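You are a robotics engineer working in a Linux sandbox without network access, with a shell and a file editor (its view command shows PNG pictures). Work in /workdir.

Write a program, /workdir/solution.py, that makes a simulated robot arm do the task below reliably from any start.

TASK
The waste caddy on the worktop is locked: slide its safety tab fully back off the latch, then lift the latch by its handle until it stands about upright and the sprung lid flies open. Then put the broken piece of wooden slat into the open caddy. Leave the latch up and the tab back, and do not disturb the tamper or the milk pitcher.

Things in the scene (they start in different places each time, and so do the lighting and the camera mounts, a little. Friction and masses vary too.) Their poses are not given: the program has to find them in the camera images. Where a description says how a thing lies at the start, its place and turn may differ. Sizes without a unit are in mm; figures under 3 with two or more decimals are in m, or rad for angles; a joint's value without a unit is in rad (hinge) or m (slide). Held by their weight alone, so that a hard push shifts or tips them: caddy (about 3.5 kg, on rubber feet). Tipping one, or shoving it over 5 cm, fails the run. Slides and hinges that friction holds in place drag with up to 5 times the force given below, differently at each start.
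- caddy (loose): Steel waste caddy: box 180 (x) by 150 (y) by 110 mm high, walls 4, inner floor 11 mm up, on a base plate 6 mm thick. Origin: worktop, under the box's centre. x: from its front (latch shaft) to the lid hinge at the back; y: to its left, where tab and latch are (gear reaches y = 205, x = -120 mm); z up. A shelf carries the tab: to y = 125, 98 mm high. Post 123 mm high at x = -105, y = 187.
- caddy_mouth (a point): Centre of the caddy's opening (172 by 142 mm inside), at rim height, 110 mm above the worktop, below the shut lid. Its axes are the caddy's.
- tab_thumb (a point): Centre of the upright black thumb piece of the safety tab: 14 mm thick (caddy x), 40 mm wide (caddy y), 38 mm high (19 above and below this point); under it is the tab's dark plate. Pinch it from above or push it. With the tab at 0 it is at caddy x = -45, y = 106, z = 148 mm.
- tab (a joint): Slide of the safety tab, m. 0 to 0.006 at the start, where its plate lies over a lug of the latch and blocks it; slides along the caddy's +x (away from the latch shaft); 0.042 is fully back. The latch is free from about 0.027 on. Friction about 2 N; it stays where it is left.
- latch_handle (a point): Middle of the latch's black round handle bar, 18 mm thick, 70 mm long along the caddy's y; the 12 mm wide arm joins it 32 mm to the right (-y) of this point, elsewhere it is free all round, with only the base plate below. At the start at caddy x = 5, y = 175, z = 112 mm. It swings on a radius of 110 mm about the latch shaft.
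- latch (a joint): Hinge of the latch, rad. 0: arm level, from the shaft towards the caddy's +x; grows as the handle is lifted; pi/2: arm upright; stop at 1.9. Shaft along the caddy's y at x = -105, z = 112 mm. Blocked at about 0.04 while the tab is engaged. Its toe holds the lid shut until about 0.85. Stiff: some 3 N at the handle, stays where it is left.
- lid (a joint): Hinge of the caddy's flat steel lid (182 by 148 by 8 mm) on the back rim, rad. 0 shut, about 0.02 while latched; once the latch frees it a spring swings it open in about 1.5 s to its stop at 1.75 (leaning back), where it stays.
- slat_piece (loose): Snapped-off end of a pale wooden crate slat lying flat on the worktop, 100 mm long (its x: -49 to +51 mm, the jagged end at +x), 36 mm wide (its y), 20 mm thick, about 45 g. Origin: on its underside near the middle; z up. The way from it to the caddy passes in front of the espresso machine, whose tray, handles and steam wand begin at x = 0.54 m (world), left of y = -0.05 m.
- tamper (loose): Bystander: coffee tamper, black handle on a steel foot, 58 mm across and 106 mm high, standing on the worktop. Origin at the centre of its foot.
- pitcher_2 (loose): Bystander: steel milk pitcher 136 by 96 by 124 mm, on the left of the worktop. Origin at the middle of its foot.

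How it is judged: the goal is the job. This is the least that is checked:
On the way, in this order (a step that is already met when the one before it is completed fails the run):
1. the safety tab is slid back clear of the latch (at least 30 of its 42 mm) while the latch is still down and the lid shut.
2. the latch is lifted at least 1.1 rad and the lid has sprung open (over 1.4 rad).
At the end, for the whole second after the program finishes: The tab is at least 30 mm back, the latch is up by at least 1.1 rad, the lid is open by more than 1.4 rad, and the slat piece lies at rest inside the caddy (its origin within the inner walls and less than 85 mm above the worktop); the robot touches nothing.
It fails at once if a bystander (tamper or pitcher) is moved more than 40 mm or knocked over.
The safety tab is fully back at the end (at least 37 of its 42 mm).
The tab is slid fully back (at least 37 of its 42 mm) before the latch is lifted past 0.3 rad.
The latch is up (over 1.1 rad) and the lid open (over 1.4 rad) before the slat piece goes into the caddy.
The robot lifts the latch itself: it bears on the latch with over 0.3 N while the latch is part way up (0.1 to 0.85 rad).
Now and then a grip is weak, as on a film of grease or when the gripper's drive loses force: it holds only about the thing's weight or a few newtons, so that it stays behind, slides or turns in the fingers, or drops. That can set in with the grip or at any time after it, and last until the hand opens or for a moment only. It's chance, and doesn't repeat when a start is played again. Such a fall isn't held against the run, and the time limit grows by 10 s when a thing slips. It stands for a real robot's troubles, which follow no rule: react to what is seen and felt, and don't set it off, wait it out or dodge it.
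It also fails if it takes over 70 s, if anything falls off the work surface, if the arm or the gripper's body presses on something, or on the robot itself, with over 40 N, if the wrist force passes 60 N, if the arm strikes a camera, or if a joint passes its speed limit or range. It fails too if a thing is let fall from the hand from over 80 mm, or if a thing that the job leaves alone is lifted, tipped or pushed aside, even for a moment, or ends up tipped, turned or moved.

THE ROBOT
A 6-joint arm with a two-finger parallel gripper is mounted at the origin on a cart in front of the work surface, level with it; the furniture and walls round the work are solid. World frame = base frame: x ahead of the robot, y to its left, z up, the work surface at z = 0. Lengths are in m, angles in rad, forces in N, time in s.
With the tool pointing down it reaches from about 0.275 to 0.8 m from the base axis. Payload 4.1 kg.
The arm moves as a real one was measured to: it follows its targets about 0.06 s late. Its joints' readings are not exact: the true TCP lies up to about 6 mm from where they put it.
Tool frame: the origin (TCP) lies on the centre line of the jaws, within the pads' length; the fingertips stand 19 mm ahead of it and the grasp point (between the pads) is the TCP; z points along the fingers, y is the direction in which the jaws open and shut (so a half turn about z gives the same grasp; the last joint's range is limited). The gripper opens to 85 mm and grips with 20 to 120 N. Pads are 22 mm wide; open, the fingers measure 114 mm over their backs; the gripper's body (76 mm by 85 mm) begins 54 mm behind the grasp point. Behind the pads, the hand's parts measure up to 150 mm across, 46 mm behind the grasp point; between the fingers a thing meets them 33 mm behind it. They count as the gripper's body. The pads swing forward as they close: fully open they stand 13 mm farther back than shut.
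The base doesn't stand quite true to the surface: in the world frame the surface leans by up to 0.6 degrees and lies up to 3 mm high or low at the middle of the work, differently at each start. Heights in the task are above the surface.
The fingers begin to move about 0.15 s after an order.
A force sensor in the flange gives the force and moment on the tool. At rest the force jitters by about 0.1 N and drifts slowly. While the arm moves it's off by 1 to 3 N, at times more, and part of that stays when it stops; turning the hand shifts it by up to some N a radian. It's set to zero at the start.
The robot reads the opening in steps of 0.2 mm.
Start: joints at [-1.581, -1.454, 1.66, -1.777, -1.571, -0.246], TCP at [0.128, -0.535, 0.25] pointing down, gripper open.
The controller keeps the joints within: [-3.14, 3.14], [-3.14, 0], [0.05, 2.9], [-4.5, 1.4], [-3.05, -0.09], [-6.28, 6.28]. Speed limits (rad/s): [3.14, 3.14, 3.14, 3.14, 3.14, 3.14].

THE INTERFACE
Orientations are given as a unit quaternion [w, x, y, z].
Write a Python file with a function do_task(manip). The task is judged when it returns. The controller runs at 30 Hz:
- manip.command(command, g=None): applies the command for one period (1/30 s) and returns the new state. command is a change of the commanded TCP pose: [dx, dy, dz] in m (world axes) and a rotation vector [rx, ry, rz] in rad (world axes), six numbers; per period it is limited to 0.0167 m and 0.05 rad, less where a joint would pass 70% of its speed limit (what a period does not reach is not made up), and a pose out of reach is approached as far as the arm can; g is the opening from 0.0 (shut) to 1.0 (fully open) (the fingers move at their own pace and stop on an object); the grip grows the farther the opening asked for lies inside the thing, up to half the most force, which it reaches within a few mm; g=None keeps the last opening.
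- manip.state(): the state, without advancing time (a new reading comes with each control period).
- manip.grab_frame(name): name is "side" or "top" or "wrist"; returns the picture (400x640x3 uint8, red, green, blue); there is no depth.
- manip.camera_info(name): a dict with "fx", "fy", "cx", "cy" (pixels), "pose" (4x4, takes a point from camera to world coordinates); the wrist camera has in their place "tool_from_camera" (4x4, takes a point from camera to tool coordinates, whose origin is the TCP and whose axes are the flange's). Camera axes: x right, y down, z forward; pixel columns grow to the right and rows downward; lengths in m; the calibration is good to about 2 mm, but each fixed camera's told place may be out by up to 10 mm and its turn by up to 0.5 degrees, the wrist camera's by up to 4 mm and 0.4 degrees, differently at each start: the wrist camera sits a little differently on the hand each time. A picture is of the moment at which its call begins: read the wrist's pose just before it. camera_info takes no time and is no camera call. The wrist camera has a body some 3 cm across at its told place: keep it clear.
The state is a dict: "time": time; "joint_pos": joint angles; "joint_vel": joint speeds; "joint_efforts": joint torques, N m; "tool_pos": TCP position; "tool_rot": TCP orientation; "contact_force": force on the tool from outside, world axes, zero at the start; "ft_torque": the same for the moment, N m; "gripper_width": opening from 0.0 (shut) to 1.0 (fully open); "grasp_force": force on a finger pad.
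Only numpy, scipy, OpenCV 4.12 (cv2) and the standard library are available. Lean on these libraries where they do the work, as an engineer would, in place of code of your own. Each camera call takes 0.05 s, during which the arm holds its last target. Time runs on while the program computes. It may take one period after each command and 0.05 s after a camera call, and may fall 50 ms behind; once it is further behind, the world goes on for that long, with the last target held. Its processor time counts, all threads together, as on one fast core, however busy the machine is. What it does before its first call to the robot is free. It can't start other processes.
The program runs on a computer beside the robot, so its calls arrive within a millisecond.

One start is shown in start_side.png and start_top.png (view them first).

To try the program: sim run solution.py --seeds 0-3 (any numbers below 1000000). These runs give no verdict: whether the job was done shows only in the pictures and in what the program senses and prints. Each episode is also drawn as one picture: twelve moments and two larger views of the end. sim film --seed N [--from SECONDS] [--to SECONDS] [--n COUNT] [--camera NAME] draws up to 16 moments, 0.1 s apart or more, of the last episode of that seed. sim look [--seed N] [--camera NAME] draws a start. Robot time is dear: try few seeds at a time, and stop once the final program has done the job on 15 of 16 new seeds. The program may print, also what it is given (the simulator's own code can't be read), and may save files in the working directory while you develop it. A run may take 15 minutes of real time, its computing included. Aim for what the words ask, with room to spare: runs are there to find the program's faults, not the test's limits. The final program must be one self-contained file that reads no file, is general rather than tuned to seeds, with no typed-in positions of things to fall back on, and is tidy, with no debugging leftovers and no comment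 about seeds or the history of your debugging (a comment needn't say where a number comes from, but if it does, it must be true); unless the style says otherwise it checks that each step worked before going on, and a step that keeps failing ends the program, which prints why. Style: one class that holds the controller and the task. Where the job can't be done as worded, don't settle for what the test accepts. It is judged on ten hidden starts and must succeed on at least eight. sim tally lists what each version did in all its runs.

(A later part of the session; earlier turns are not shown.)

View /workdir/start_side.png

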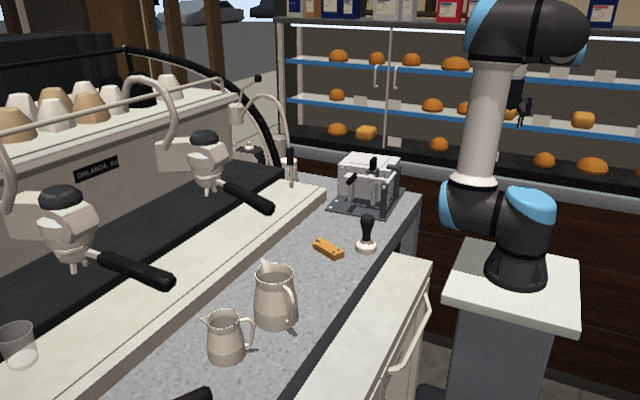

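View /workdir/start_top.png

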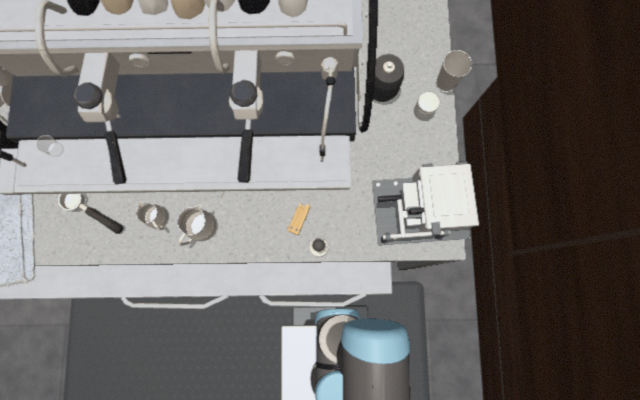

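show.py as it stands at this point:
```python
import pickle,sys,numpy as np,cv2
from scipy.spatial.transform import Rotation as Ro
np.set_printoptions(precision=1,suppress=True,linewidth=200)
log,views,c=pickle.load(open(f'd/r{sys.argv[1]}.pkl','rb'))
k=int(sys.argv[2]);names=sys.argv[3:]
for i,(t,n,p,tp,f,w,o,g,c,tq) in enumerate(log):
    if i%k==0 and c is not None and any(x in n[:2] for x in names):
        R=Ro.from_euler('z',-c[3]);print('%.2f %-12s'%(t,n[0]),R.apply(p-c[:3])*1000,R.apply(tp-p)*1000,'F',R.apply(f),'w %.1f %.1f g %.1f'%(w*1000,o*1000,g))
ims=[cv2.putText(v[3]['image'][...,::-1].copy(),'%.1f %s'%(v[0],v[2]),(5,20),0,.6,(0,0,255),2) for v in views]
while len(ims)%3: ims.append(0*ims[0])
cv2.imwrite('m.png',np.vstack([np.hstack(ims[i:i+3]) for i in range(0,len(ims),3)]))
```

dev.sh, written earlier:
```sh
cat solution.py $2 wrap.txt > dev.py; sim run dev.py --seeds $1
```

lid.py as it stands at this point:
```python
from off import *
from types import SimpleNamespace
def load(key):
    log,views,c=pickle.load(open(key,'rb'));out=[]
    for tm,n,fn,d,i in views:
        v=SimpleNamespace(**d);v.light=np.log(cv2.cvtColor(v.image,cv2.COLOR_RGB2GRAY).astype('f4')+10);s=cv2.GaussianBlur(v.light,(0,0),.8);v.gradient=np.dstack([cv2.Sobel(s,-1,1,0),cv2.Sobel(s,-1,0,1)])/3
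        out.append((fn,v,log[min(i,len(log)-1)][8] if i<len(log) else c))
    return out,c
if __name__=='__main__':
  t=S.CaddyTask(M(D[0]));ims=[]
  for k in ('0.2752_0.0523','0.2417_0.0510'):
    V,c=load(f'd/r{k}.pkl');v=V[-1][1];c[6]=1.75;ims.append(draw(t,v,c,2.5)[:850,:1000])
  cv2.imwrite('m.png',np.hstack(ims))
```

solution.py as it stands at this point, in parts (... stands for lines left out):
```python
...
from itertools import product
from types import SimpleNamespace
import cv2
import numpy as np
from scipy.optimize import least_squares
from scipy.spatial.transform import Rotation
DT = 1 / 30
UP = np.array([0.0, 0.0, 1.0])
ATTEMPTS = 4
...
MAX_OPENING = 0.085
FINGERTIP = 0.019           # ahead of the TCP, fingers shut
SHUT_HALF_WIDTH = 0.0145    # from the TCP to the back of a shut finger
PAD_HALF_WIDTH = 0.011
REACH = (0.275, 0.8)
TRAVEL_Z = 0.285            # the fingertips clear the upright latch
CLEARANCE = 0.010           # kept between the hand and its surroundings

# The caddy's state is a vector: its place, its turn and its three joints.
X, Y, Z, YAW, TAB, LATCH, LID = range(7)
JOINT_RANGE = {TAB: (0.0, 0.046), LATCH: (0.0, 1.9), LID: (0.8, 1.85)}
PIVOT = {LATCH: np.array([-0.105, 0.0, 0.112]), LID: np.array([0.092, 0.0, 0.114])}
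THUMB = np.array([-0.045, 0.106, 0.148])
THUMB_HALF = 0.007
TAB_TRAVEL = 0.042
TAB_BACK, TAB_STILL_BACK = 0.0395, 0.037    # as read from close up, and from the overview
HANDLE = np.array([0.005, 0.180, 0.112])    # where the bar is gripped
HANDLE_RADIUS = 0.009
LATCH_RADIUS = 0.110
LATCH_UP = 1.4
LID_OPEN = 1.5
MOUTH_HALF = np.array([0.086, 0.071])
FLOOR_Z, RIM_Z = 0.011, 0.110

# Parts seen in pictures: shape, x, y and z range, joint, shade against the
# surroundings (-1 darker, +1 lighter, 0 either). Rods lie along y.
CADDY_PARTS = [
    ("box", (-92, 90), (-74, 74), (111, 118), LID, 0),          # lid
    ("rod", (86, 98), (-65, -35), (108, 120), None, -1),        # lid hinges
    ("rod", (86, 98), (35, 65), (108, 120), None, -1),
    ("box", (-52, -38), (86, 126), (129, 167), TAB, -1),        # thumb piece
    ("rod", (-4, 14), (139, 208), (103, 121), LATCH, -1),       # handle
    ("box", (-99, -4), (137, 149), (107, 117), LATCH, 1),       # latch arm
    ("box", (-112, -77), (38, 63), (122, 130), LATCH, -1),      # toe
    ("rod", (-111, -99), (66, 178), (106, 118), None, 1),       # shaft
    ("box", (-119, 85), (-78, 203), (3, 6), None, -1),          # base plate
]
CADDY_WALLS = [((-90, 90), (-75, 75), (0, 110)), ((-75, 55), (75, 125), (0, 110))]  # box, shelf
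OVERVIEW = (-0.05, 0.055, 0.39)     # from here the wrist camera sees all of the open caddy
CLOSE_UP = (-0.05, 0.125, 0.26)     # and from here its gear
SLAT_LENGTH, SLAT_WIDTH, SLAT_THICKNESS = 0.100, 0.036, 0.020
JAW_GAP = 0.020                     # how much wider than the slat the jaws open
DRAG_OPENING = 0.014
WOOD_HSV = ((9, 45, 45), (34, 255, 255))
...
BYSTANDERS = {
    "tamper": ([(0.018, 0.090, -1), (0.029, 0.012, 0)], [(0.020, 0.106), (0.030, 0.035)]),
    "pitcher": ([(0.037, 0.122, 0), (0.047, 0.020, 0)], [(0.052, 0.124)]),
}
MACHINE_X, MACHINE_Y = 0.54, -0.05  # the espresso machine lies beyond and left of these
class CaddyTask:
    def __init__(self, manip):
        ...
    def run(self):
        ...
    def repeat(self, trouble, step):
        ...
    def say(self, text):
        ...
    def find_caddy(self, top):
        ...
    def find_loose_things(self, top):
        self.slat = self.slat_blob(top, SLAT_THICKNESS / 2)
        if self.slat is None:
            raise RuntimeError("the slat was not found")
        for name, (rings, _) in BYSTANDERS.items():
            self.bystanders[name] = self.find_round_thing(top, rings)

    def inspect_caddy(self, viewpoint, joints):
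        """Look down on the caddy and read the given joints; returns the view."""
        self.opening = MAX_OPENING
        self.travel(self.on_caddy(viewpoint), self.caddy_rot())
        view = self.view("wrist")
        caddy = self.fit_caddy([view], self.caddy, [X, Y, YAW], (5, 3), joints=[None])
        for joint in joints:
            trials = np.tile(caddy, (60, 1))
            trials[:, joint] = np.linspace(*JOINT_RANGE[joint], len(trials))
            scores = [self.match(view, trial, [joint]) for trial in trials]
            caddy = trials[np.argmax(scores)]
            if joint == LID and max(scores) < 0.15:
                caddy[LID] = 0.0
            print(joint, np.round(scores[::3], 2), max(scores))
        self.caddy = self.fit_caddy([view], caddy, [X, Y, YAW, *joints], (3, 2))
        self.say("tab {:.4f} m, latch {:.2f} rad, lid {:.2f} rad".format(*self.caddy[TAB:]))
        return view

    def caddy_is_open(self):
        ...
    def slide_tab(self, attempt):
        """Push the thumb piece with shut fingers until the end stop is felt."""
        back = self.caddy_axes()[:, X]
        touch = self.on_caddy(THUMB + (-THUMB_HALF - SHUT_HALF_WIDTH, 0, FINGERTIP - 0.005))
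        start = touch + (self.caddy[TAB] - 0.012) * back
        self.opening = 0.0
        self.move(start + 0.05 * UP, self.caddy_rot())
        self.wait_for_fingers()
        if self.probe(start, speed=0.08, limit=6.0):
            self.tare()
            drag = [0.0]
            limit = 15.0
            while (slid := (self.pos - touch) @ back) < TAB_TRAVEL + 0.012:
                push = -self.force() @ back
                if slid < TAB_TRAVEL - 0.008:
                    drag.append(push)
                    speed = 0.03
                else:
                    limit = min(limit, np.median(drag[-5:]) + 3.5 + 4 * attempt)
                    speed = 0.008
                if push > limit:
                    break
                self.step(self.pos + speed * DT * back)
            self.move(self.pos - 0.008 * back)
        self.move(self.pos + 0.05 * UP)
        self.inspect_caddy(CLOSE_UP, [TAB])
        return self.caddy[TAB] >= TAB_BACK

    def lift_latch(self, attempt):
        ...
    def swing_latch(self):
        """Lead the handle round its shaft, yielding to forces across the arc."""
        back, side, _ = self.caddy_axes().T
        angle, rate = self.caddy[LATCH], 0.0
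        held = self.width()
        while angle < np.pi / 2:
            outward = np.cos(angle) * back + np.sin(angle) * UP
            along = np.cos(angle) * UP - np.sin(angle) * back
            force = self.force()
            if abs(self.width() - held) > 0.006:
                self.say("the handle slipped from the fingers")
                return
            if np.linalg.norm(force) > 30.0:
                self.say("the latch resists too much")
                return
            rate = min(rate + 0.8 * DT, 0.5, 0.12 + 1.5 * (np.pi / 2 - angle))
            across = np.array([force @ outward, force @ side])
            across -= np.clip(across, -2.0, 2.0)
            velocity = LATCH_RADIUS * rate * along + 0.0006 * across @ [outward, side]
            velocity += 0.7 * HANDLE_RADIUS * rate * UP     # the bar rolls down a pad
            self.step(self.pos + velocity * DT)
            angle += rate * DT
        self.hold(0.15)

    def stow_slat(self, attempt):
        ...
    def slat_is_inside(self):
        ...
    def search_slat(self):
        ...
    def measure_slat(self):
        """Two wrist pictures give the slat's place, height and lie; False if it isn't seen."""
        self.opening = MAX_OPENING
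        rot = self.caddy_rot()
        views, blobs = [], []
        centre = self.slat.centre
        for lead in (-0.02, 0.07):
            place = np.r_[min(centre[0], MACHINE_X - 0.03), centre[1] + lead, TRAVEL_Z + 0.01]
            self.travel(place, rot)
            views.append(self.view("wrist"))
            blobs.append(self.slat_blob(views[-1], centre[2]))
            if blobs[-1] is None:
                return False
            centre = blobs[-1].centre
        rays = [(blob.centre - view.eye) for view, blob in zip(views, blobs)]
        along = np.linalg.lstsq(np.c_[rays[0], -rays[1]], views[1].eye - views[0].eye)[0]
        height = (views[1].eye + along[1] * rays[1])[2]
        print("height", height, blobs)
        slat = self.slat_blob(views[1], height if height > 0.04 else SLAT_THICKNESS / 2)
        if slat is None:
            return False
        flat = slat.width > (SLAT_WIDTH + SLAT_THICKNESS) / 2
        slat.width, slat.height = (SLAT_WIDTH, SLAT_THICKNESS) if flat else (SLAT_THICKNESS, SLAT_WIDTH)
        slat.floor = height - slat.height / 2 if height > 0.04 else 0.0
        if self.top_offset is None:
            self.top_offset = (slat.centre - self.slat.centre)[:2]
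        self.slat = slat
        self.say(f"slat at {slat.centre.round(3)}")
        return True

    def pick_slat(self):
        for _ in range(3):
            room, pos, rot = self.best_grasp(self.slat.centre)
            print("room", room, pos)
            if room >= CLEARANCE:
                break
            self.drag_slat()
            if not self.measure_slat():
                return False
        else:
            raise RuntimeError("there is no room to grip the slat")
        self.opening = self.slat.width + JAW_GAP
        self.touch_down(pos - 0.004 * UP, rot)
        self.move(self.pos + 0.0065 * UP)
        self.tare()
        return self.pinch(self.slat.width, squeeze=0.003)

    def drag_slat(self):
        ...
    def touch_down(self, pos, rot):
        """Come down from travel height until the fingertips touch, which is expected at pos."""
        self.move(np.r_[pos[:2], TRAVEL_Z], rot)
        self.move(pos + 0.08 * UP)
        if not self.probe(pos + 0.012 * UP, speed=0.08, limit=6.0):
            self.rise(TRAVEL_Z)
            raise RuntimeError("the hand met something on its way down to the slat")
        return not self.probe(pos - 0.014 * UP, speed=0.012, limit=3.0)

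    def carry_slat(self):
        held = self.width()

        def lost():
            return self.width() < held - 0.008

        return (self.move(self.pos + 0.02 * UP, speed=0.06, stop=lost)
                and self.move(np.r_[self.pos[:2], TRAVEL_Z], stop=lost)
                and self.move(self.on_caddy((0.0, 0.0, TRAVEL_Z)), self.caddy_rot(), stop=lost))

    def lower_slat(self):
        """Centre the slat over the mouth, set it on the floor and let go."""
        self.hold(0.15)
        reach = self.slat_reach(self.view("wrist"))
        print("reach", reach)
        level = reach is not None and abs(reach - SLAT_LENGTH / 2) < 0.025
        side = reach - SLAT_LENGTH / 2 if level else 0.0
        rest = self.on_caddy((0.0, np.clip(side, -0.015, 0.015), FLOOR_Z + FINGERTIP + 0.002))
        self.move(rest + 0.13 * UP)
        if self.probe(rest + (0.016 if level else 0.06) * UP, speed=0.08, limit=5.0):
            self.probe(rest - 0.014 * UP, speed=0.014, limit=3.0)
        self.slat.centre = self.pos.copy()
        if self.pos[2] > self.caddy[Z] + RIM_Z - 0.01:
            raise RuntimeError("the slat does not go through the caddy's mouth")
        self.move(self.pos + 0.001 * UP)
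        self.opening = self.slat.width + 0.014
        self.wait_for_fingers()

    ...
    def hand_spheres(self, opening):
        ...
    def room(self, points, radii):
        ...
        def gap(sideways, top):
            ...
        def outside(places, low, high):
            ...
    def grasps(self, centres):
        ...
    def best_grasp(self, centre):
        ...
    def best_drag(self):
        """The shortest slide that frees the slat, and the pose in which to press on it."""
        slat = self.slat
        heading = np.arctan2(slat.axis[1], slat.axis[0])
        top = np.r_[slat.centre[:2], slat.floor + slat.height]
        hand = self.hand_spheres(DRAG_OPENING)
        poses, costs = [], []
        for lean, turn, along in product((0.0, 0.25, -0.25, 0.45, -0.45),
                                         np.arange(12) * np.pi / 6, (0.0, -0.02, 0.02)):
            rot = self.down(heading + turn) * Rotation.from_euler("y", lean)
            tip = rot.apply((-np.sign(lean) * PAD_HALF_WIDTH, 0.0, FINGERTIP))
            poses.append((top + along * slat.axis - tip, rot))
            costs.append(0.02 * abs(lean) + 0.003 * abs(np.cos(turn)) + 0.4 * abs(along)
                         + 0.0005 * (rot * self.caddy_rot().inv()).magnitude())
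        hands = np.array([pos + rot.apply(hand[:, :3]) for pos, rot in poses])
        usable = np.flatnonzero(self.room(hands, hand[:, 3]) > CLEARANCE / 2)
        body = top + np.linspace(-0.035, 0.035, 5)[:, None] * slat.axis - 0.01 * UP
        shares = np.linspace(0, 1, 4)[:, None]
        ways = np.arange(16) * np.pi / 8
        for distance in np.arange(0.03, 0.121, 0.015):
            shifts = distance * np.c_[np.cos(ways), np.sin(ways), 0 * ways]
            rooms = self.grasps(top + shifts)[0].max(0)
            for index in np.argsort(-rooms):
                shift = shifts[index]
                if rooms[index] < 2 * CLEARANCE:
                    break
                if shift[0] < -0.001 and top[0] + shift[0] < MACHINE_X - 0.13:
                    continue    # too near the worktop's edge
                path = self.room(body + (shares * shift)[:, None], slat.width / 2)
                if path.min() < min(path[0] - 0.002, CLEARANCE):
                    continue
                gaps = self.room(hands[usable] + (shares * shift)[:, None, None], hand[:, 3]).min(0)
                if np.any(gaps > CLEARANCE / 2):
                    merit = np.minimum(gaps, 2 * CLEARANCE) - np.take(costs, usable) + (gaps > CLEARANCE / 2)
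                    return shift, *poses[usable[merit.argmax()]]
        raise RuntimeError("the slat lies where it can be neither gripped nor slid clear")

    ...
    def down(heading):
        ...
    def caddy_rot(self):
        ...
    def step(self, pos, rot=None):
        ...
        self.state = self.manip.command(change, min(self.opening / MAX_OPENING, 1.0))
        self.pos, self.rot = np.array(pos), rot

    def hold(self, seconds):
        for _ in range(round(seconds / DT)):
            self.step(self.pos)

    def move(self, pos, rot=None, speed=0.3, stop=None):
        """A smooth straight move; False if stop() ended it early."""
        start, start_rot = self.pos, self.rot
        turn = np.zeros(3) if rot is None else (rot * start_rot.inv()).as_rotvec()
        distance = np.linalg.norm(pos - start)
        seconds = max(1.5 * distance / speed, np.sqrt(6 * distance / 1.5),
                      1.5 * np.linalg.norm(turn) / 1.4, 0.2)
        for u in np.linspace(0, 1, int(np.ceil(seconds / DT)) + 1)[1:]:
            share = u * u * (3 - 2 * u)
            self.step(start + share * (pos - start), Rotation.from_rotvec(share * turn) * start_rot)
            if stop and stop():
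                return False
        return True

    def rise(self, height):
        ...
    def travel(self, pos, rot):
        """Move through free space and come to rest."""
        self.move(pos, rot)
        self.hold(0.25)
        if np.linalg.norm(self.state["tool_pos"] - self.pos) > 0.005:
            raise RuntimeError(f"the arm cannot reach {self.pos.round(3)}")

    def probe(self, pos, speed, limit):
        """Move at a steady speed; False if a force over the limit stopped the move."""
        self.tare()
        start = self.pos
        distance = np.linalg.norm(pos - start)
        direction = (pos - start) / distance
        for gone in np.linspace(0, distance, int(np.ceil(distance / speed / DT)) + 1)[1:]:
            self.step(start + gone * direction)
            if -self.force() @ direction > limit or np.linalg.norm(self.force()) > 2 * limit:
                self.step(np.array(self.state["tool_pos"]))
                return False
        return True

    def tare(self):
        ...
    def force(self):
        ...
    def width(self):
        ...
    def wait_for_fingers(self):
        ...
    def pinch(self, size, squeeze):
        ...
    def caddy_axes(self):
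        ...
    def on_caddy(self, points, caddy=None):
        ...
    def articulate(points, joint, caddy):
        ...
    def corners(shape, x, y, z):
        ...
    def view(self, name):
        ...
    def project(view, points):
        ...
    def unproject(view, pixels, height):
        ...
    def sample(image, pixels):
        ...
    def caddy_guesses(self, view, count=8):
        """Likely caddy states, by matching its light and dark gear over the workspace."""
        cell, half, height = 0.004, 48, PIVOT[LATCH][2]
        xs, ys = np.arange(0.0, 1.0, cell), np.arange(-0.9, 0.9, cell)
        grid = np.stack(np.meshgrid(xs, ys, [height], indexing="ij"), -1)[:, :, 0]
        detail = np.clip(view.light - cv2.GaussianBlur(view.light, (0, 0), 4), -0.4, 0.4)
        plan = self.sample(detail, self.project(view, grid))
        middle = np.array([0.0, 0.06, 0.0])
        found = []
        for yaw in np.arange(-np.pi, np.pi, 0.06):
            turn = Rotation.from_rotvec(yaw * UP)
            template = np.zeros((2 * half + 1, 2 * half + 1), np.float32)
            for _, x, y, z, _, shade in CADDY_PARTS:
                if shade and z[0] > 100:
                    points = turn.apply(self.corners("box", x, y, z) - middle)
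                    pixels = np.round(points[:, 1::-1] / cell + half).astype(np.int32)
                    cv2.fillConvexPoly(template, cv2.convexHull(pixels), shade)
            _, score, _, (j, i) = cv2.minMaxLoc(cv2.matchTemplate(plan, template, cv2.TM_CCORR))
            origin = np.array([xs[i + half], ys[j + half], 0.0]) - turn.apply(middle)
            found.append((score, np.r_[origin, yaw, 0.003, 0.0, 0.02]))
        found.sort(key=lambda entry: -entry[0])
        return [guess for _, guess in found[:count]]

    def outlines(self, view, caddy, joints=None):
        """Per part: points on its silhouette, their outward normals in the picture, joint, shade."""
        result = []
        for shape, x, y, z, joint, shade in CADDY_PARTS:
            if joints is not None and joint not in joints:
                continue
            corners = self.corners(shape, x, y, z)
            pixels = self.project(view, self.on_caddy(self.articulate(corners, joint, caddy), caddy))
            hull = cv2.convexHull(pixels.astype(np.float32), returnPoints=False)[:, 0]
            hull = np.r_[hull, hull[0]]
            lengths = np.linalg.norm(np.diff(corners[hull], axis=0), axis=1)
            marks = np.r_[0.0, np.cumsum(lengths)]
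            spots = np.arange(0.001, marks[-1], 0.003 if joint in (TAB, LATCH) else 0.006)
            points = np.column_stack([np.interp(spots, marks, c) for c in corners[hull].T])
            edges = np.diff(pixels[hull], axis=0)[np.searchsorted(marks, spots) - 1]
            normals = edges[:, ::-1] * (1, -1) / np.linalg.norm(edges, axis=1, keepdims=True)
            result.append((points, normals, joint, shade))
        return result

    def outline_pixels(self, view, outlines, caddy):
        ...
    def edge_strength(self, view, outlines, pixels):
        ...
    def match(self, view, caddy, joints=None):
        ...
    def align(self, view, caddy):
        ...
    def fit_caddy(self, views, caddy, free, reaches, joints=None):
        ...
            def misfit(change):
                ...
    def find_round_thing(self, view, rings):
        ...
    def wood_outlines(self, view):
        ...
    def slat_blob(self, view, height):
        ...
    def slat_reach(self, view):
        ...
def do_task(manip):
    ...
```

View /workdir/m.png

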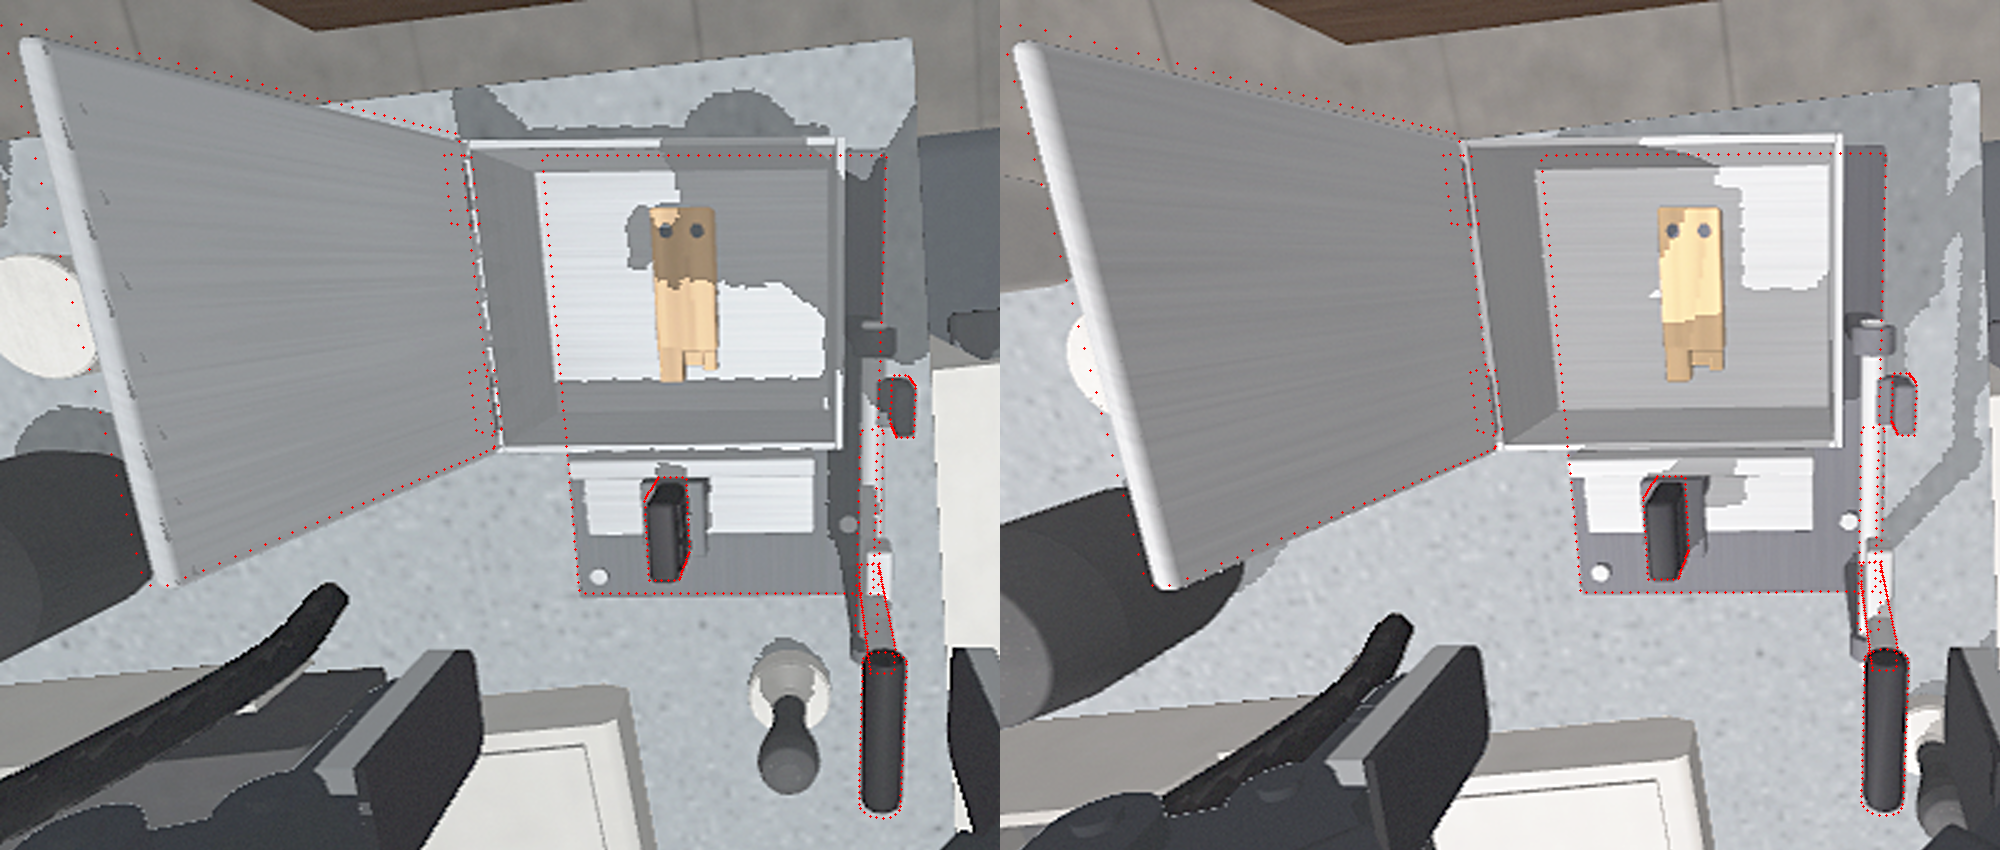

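```bash
cd /workdir; cat edh.py - > ed3.py <<'E'
rep('''LID, 0),          # lid
''','''LID, 0),          # lid
    ("box", (-92, -90), (-73, 73), (111, 118), LID, 1),         # its free edge
''')
rep("if shade and z[0] > 100:","if shade and z[0] > 100 and joint != LID:")
rep("for _, x, y, z, _, shade in CADDY_PARTS:","for _, x, y, z, joint, shade in CADDY_PARTS:")
rep("0.003 if joint in (TAB, LATCH) else 0.006)","0.003 if joint in (TAB, LATCH) else 0.006)")
between("            if abs(self.width() - held) > 0.006:","            rate = min",'''            if self.state["grasp_force"] < grip / 4 or force @ outward > 12.0:
                self.say("the handle is slipping")
                return
            if np.linalg.norm(force) > 27.0:
                self.say("the latch resists too much")
                return
''')
rep('''        held = self.width()
        while angle''','''        grip = self.state["grasp_force"]
        while angle''')
between("        for lean, turn, along in product(","            costs.append",'''        across = np.cross(UP, slat.axis) * slat.width / 4
        for lean, turn in product((0.0, 0.25, -0.25, 0.45, -0.45), np.arange(12) * np.pi / 6):
            rot = self.down(heading + turn) * Rotation.from_euler("y", lean)
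            tip = rot.apply((-np.sign(lean) * PAD_HALF_WIDTH, 0.0, FINGERTIP))
            effort = (0.02 * abs(lean) + 0.003 * abs(np.cos(turn))
                      + 0.0005 * (rot * self.caddy_rot().inv()).magnitude())
            for along, side in product((0.0, -0.025, 0.025), (0, -1, 1)):
                poses.append((top + along * slat.axis + side * across - tip, rot))
''')
between("            costs.append","        hands =",'''                costs.append(effort + 0.4 * abs(along) + 0.004 * abs(side))
''')
between("    def move(self","        for u in",'''    def move(self, pos, rot=None, speed=0.42, acceleration=2.0, stop=None):
        """A smooth straight move; False if stop() ended it early."""
        start, start_rot = self.pos, self.rot
        turn = np.zeros(3) if rot is None else (rot * start_rot.inv()).as_rotvec()
        distance = np.linalg.norm(pos - start)
        wrist_turn = np.linalg.norm(turn) + distance / 0.45     # the wrist undoes the base's swing
        seconds = max(1.5 * distance / speed, np.sqrt(6 * distance / acceleration),
                      1.5 * np.linalg.norm(turn) / 1.4, 1.5 * wrist_turn / 1.9, 0.2)
''')
rep("def probe(self, pos, speed, limit):","def probe(self, pos, speed, limit, stop=None):")
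rep("False if a force over the limit stopped the move.","False if a force over the limit, or stop(), ended it early.")
rep('''            if -self.force() @ direction > limit or np.linalg.norm(self.force()) > 2 * limit:
''','''            force = self.force()
            if -force @ direction > limit or np.linalg.norm(force) > 2 * limit or (stop and stop()):
''')
rep("        self.move(np.r_[pos[:2], TRAVEL_Z], rot)\n","        self.travel(np.r_[pos[:2], TRAVEL_Z], rot)\n")
rep('''        self.move(self.pos + 0.0065 * UP)
        self.tare()
        return self.pinch(self.slat.width, squeeze=0.003)
''','''        self.move(self.pos + 0.007 * UP)
        self.tare()
        self.pinch(self.slat.width, squeeze=0.003)
        self.opening = 0.0      # so that the fingers shut if the slat gets away
        return self.state["grasp_force"] > 0.1
''')
between("    def carry_slat","    def lower_slat",'''    def slat_is_lost(self):
        return self.width() < SLAT_THICKNESS / 2 or self.width() < self.slat.width - 0.008

    def carry_slat(self):
        """Lift the slat and take it over the mouth; False if it gets away."""
        gently = dict(acceleration=1.2, stop=self.slat_is_lost)
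        return (self.move(self.pos + 0.02 * UP, speed=0.06, **gently)
                and self.move(np.r_[self.pos[:2], TRAVEL_Z], **gently)
                and self.move(self.on_caddy((0.0, 0.0, TRAVEL_Z)), self.caddy_rot(), **gently))

''')
between("        self.move(rest + 0.13 * UP)","        self.move(self.pos + 0.001",'''        lost = self.slat_is_lost
        if (self.move(rest + 0.13 * UP, acceleration=1.2, stop=lost)
                and self.probe(rest + (0.018 if level else 0.06) * UP, speed=0.09, limit=5.0, stop=lost)):
            self.probe(rest - 0.014 * UP, speed=0.016, limit=3.0, stop=lost)
        self.slat.centre = self.pos.copy()
        if self.pos[2] > self.caddy[Z] + RIM_Z - 0.01 and not lost():
            raise RuntimeError("the slat does not go through the caddy's mouth")
''')
rep("return self.width() < SLAT_THICKNESS / 2 or self.width() <","return self.width() <")
open('solution.py','w').write(s)
E
python3 ed3.py; python3 - <<'E'
from lid import *
t=S.CaddyTask(M(D[0]));A=[]
for k in ('0.2752_0.0523','0.2417_0.0510'):
    V,c=load(f'd/r{k}.pkl');c[6]=1.75;A+=[(v,c) for fn,v,_ in V if fn=='inspect_caddy'][1:]
r=[]
for x in range(87,96):
  for z in range(107,117):
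    S.PIVOT[6]=np.array([x/1e3,0,z/1e3]);r.append((np.mean([t.match(v,c,[6]) for v,c in A]).round(3),x,z))
print(sorted(r)[::-1][:8]);_,x,z=max(r);S.PIVOT[6]=np.array([x/1e3,0,z/1e3])
for v,c in A:
    print(np.array([t.match(v,np.r_[c[:6],a],[6]) for a in np.arange(1,1.86,.03)]).round(2))
E
```

```text
[(np.float64(0.381), 91, 116), (np.float64(0.369), 91, 115), (np.float64(0.351), 91, 114), (np.float64(0.329), 90, 116), (np.float64(0.314), 91, 113), (np.float64(0.307), 91, 109), (np.float64(0.304), 91, 110), (np.float64(0.3), 90, 115)]
[0.02 0.02 0.02 0.03 0.08 0.05 0.07 0.06 0.07 0.1  0.09 0.09 0.07 0.07
 0.09 0.07 0.08 0.08 0.07 0.07 0.08 0.09 0.1  0.17 0.17 0.31 0.11 0.13
 0.12]
[0.02 0.02 0.02 0.03 0.07 0.05 0.05 0.08 0.08 0.11 0.09 0.09 0.08 0.08
 0.07 0.07 0.07 0.09 0.06 0.07 0.08 0.09 0.11 0.16 0.18 0.32 0.11 0.12
 0.11]
[0.02 0.01 0.02 0.05 0.08 0.03 0.07 0.19 0.13 0.11 0.11 0.1  0.1  0.12
 0.11 0.1  0.1  0.1  0.11 0.1  0.11 0.1  0.13 0.13 0.25 0.45 0.2  0.13
 0.1 ]
[0.01 0.03 0.02 0.02 0.06 0.03 0.07 0.13 0.12 0.12 0.1  0.1  0.11 0.13
 0.11 0.11 0.1  0.1  0.11 0.11 0.1  0.11 0.13 0.14 0.26 0.45 0.2  0.12
 0.1 ]
```

```bash
cd /workdir; sed -i 's/LID: np.array(\[0.092, 0.0, 0.114\])/LID: np.array([0.091, 0.0, 0.1155])/; s/LID: (0.8, 1.85)/LID: (1.0, 1.85)/; s/np.tile(caddy, (60, 1))/np.tile(caddy, (90, 1))/; s/print(joint, np.round(scores\[::3\], 2), max(scores))/print("   score", joint, round(max(scores), 2), np.median(scores).round(2))/; s/print("height", height, blobs)/print("   height", height.round(3), [(b.width.round(3), b.misfit.round(2)) for b in blobs])/' solution.py; python3 st.py | grep -v drag; sh dev.sh 12,20,51
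```

```text
26
seed 12: ran (51.05 s, 1.37 s of it while the program computed)
  peaks (forces smoothed over 0.04 s; joint_speed as a share of its limit): {'wrist_N': 14.12, 'joint_speed': 0.45}
  printed:
      3.2 s  caddy at [ 0.52  -0.278  0.003], turned -0.03, match 0.42
       score 4 0.54 0.12
     10.0 s  tab 0.0409 m, latch 0.00 rad, lid 0.02 rad
       score 5 0.52 0.07
       score 6 0.53 0.14
     19.4 s  tab 0.0409 m, latch 1.54 rad, lid 1.74 rad
       height 0.019 [(np.float64(0.037), np.float64(0.19)), (np.float64(0.037), np.float64(0.15))]
     22.4 s  slat at [0.518 0.279 0.01 ]
    room -0.012 [0.51755383 0.27905283 0.021     ]
     22.4 s  sliding the slat clear by [-0.075  0.     0.   ]
       height 0.018 [(np.float64(0.039), np.float64(0.23)), (np.float64(0.037), np.float64(0.16))]
     33.9 s  slat at [0.446 0.278 0.01 ]
    room 0.024773452929456662 [0.44575189 0.27828918 0.021     ]
    reach 0.0506420973787479
       score 4 0.41 0.01
       score 5 0.39 0.06
       score 6 0.32 0.11
     49.6 s  tab 0.0417 m, latch 1.54 rad, lid 1.74 rad
     49.6 s  done
    key 0.2416_0.0476
seed 20: ran (47.71 s, 1.29 s of it while the program computed)
  peaks (forces smoothed over 0.04 s; joint_speed as a share of its limit): {'wrist_N': 14.48, 'joint_speed': 0.55}
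  printed:
      3.3 s  caddy at [ 0.563 -0.28   0.002], turned 0.07, match 0.34
       score 4 0.45 0.04
     10.2 s  tab 0.0412 m, latch 0.00 rad, lid 0.02 rad
       score 5 0.37 0.05
       score 6 0.32 0.09
     19.6 s  tab 0.0412 m, latch 1.49 rad, lid 1.75 rad
       height 0.015 [(np.float64(0.04), np.float64(0.25)), (np.float64(0.037), np.float64(0.16))]
     21.8 s  slat at [0.481 0.058 0.01 ]
    room 0.0003883677341223399 [0.4928271  0.05961591 0.021     ]
     21.8 s  sliding the slat clear by [0.   0.03 0.  ]
       height 0.015 [(np.float64(0.041), np.float64(0.27)), (np.float64(0.037), np.float64(0.16))]
     29.7 s  slat at [0.482 0.087 0.01 ]
    room 0.019774163211360284 [0.48162482 0.08731503 0.021     ]
    reach 0.05141334607699015
       score 4 0.33 0.06
       score 5 0.45 0.07
       score 6 0.33 0.09
     46.3 s  tab 0.0427 m, latch 1.49 rad, lid 1.75 rad
     46.3 s  done
    key 0.2701_0.0634
seed 51: ran (48.89 s, 1.27 s of it while the program computed)
  peaks (forces smoothed over 0.04 s; joint_speed as a share of its limit): {'wrist_N': 17.1, 'joint_speed': 0.47}
  printed:
      3.1 s  caddy at [ 0.518 -0.297 -0.006], turned -0.02, match 0.43
       score 4 0.49 0.1
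      9.7 s  tab 0.0412 m, latch 0.00 rad, lid 0.02 rad
       score 5 0.28 0.06
       score 6 0.26 0.11
     19.1 s  tab 0.0412 m, latch 1.57 rad, lid 1.75 rad
       height 0.006 [(np.float64(0.039), np.float64(0.2)), (np.float64(0.036), np.float64(0.12))]
     22.2 s  slat at [0.433 0.314 0.01 ]
    room -0.011 [0.43348166 0.31380371 0.021     ]
     22.2 s  sliding the slat clear by [-0.023 -0.055  0.   ]
       height 0.013 [(np.float64(0.037), np.float64(0.13)), (np.float64(0.036), np.float64(0.12))]
     30.5 s  slat at [0.411 0.259 0.01 ]
    room 0.030043904597311325 [0.41083035 0.25858823 0.021     ]
    reach 0.05063634218962967
       score 4 0.42 0.04
       score 5 0.27 0.07
       score 6 0.28 0.12
     47.5 s  tab 0.0431 m, latch 1.56 rad, lid 1.76 rad
     47.5 s  done
    key 0.2473_0.0647
seed 12 drawn, picture: /workdir/pics/film_11_12.png
seed 20 drawn, picture: /workdir/pics/film_11_20.png
seed 51 drawn, picture: /workdir/pics/film_11_51.png
3 run
```

View /workdir/pics/film_11_20.png

```bash
cd /workdir; sim film --seed 51 --from 23 --to 38 --n 12 --camera wrist; cat > pk.py <<'E'
import pickle,sys,numpy as np,itertools
for k in sys.argv[1:]:
    log,views,c=pickle.load(open(f'd/r{k}.pkl','rb'));o=[]
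    for n,g in itertools.groupby(log,key=lambda l:[x for x in l[1] if x not in('move','hold','probe','tare','travel','rise','wait_for_fingers')][:1]):
        g=list(g);o.append('%s %.1fs F%.0f g%.0f'%(n[0] if n else '',g[-1][0]-g[0][0],max(np.linalg.norm(l[4]) for l in g),max(l[7] for l in g)))
    print(k,' | '.join(o))
E
python3 pk.py 0.2416_0.0476 0.2701_0.0634 0.2473_0.0647; python3 show.py 0.2701_0.0634 6 swing_latch
```

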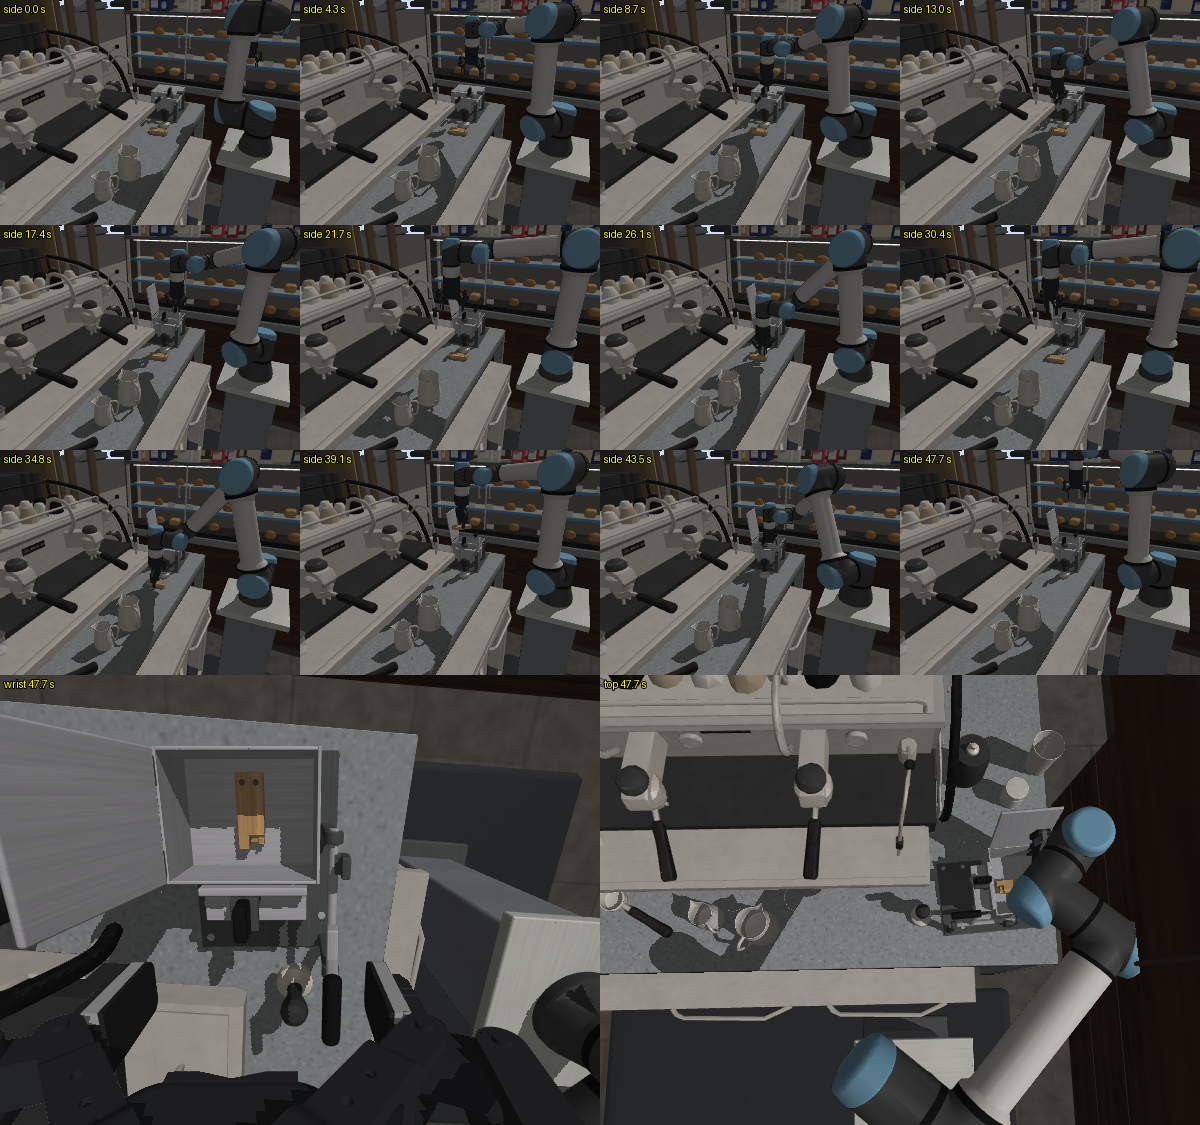

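```text
picture: /workdir/pics/part_0_51.png
0.2416_0.0476 find_caddy 2.9s F3 g0 | slide_tab 5.0s F13 g5 | inspect_caddy 0.7s F2 g0 | lift_latch 1.9s F2 g0 | pinch 1.4s F5 g38 | swing_latch 4.0s F13 g38 | lift_latch 1.0s F11 g33 | inspect_caddy 0.9s F2 g0 | measure_slat 2.9s F3 g0 | touch_down 5.2s F7 g3 | drag_slat 3.1s F6 g3 | measure_slat 3.0s F4 g0 | touch_down 4.0s F19 g9 | pick_slat 0.4s F6 g2 | pinch 1.4s F5 g60 | carry_slat 3.6s F3 g60 | lower_slat 4.4s F15 g61 | stow_slat 1.0s F3 g0 | inspect_caddy 0.8s F2 g0
0.2701_0.0634 find_caddy 3.0s F3 g0 | slide_tab 5.1s F11 g5 | inspect_caddy 0.7s F2 g0 | lift_latch 1.9s F3 g0 | pinch 1.4s F7 g39 | swing_latch 4.0s F13 g39 | lift_latch 1.0s F12 g33 | inspect_caddy 0.9s F3 g0 | measure_slat 2.1s F3 g0 | touch_down 3.9s F16 g8 | drag_slat 2.0s F6 g3 | measure_slat 1.9s F5 g0 | touch_down 5.1s F21 g9 | pick_slat 0.4s F5 g2 | pinch 1.4s F5 g60 | carry_slat 3.5s F7 g60 | lower_slat 4.3s F10 g61 | stow_slat 1.0s F3 g0 | inspect_caddy 0.8s F2 g0
0.2473_0.0647 find_caddy 2.9s F3 g0 | slide_tab 4.8s F17 g8 | inspect_caddy 0.7s F2 g0 | lift_latch 1.9s F3 g0 | pinch 1.4s F14 g41 | swing_latch 4.0s F10 g41 | lift_latch 1.1s F9 g35 | inspect_caddy 0.9s F3 g0 | measure_slat 3.0s F3 g0 | touch_down 4.1s F9 g4 | drag_slat 2.7s F7 g4 | measure_slat 1.3s F3 g0 | touch_down 5.4s F23 g11 | pick_slat 0.4s F5 g2 | pinch 1.4s F6 g60 | carry_slat 3.8s F4 g60 | lower_slat 3.9s F9 g61 | stow_slat 1.0s F4 g0 | inspect_caddy 0.8s F3 g0
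13.62 swing_latch  [  5.5 180.  104.6] [ 0.   0.  -0.4] F [ 1.1 -0.2 -3.2] w 16.9 16.0 g 38.3
13.82 swing_latch  [  5.5 180.  108.7] [-0.1  0.1 -1.8] F [  3.8  -1.7 -10. ] w 16.9 16.0 g 38.1
14.02 swing_latch  [  5.1 180.  116.4] [-0.   0.1 -2.8] F [  3.3  -1.8 -12. ] w 16.9 16.0 g 38.0
14.22 swing_latch  [  3.6 180.  127.4] [ 0.3  0.1 -3.5] F [  2.5  -1.7 -11.9] w 16.7 16.0 g 37.5
14.42 swing_latch  [  0.9 180.  138.7] [ 0.5  0.2 -3.4] F [  3.1  -0.2 -10.5] w 16.7 16.0 g 37.2
14.62 swing_latch  [ -2.8 180.  149.6] [ 0.8  0.3 -3.3] F [  3.   -0.1 -12. ] w 16.7 16.0 g 36.8
14.82 swing_latch  [ -7.5 180.  160.2] [ 1.1  0.3 -3.2] F [  3.3   0.9 -10.8] w 16.7 16.0 g 36.4
15.02 swing_latch  [-13.2 180.  170.2] [ 1.5  0.4 -3. ] F [  5.    1.9 -10.6] w 16.7 16.0 g 36.0
15.22 swing_latch  [-19.8 180.  179.7] [ 1.8  0.5 -2.7] F [ 6.   2.8 -8.6] w 16.7 16.0 g 35.8
15.42 swing_latch  [-27.2 180.2 188.4] [ 2.1  0.5 -2.4] F [ 7.2  2.9 -9. ] w 16.7 16.0 g 35.3
15.62 swing_latch  [-35.5 180.2 196.3] [ 2.2  0.4 -2.2] F [ 6.3  2.1 -9.9] w 16.7 16.0 g 34.9
15.82 swing_latch  [-44.5 180.2 203.2] [ 2.4  0.4 -2. ] F [ 7.1  2.3 -9.4] w 16.7 16.0 g 34.6
16.02 swing_latch  [-54.2 180.2 209.1] [ 2.6  0.3 -1.7] F [ 6.8  1.7 -9. ] w 16.7 16.0 g 34.3
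16.22 swing_latch  [-64.3 180.2 213.9] [ 2.8  0.2 -1.4] F [ 7.9  1.2 -8. ] w 16.7 16.0 g 34.2
16.42 swing_latch  [-74.8 180.2 217.8] [ 3.   0.1 -1. ] F [ 8.7 -0.6 -5.4] w 16.7 16.0 g 34.1
16.62 swing_latch  [-84.7 180.2 220.6] [ 2.9  0.1 -0.2] F [11.   0.7 -2.3] w 16.7 16.0 g 33.9
16.82 swing_latch  [-92.1 180.2 222.3] [2.6 0.  0.4] F [11.5  1.   3. ] w 16.7 16.0 g 34.1
17.02 swing_latch  [-97.5 180.2 223.4] [2.3 0.  0.6] F [11.8  1.3  4. ] w 16.7 16.0 g 33.8
17.22 swing_latch  [-101.6  180.3  224.2] [ 2.  -0.   0.7] F [11.2  1.1  4.7] w 16.7 16.0 g 33.6
17.42 hold         [-104.1  180.3  224.7] [ 1.3 -0.   0.8] F [10.6  0.9  3.8] w 16.7 16.0 g 33.4
```

View /workdir/pics/part_0_51.png

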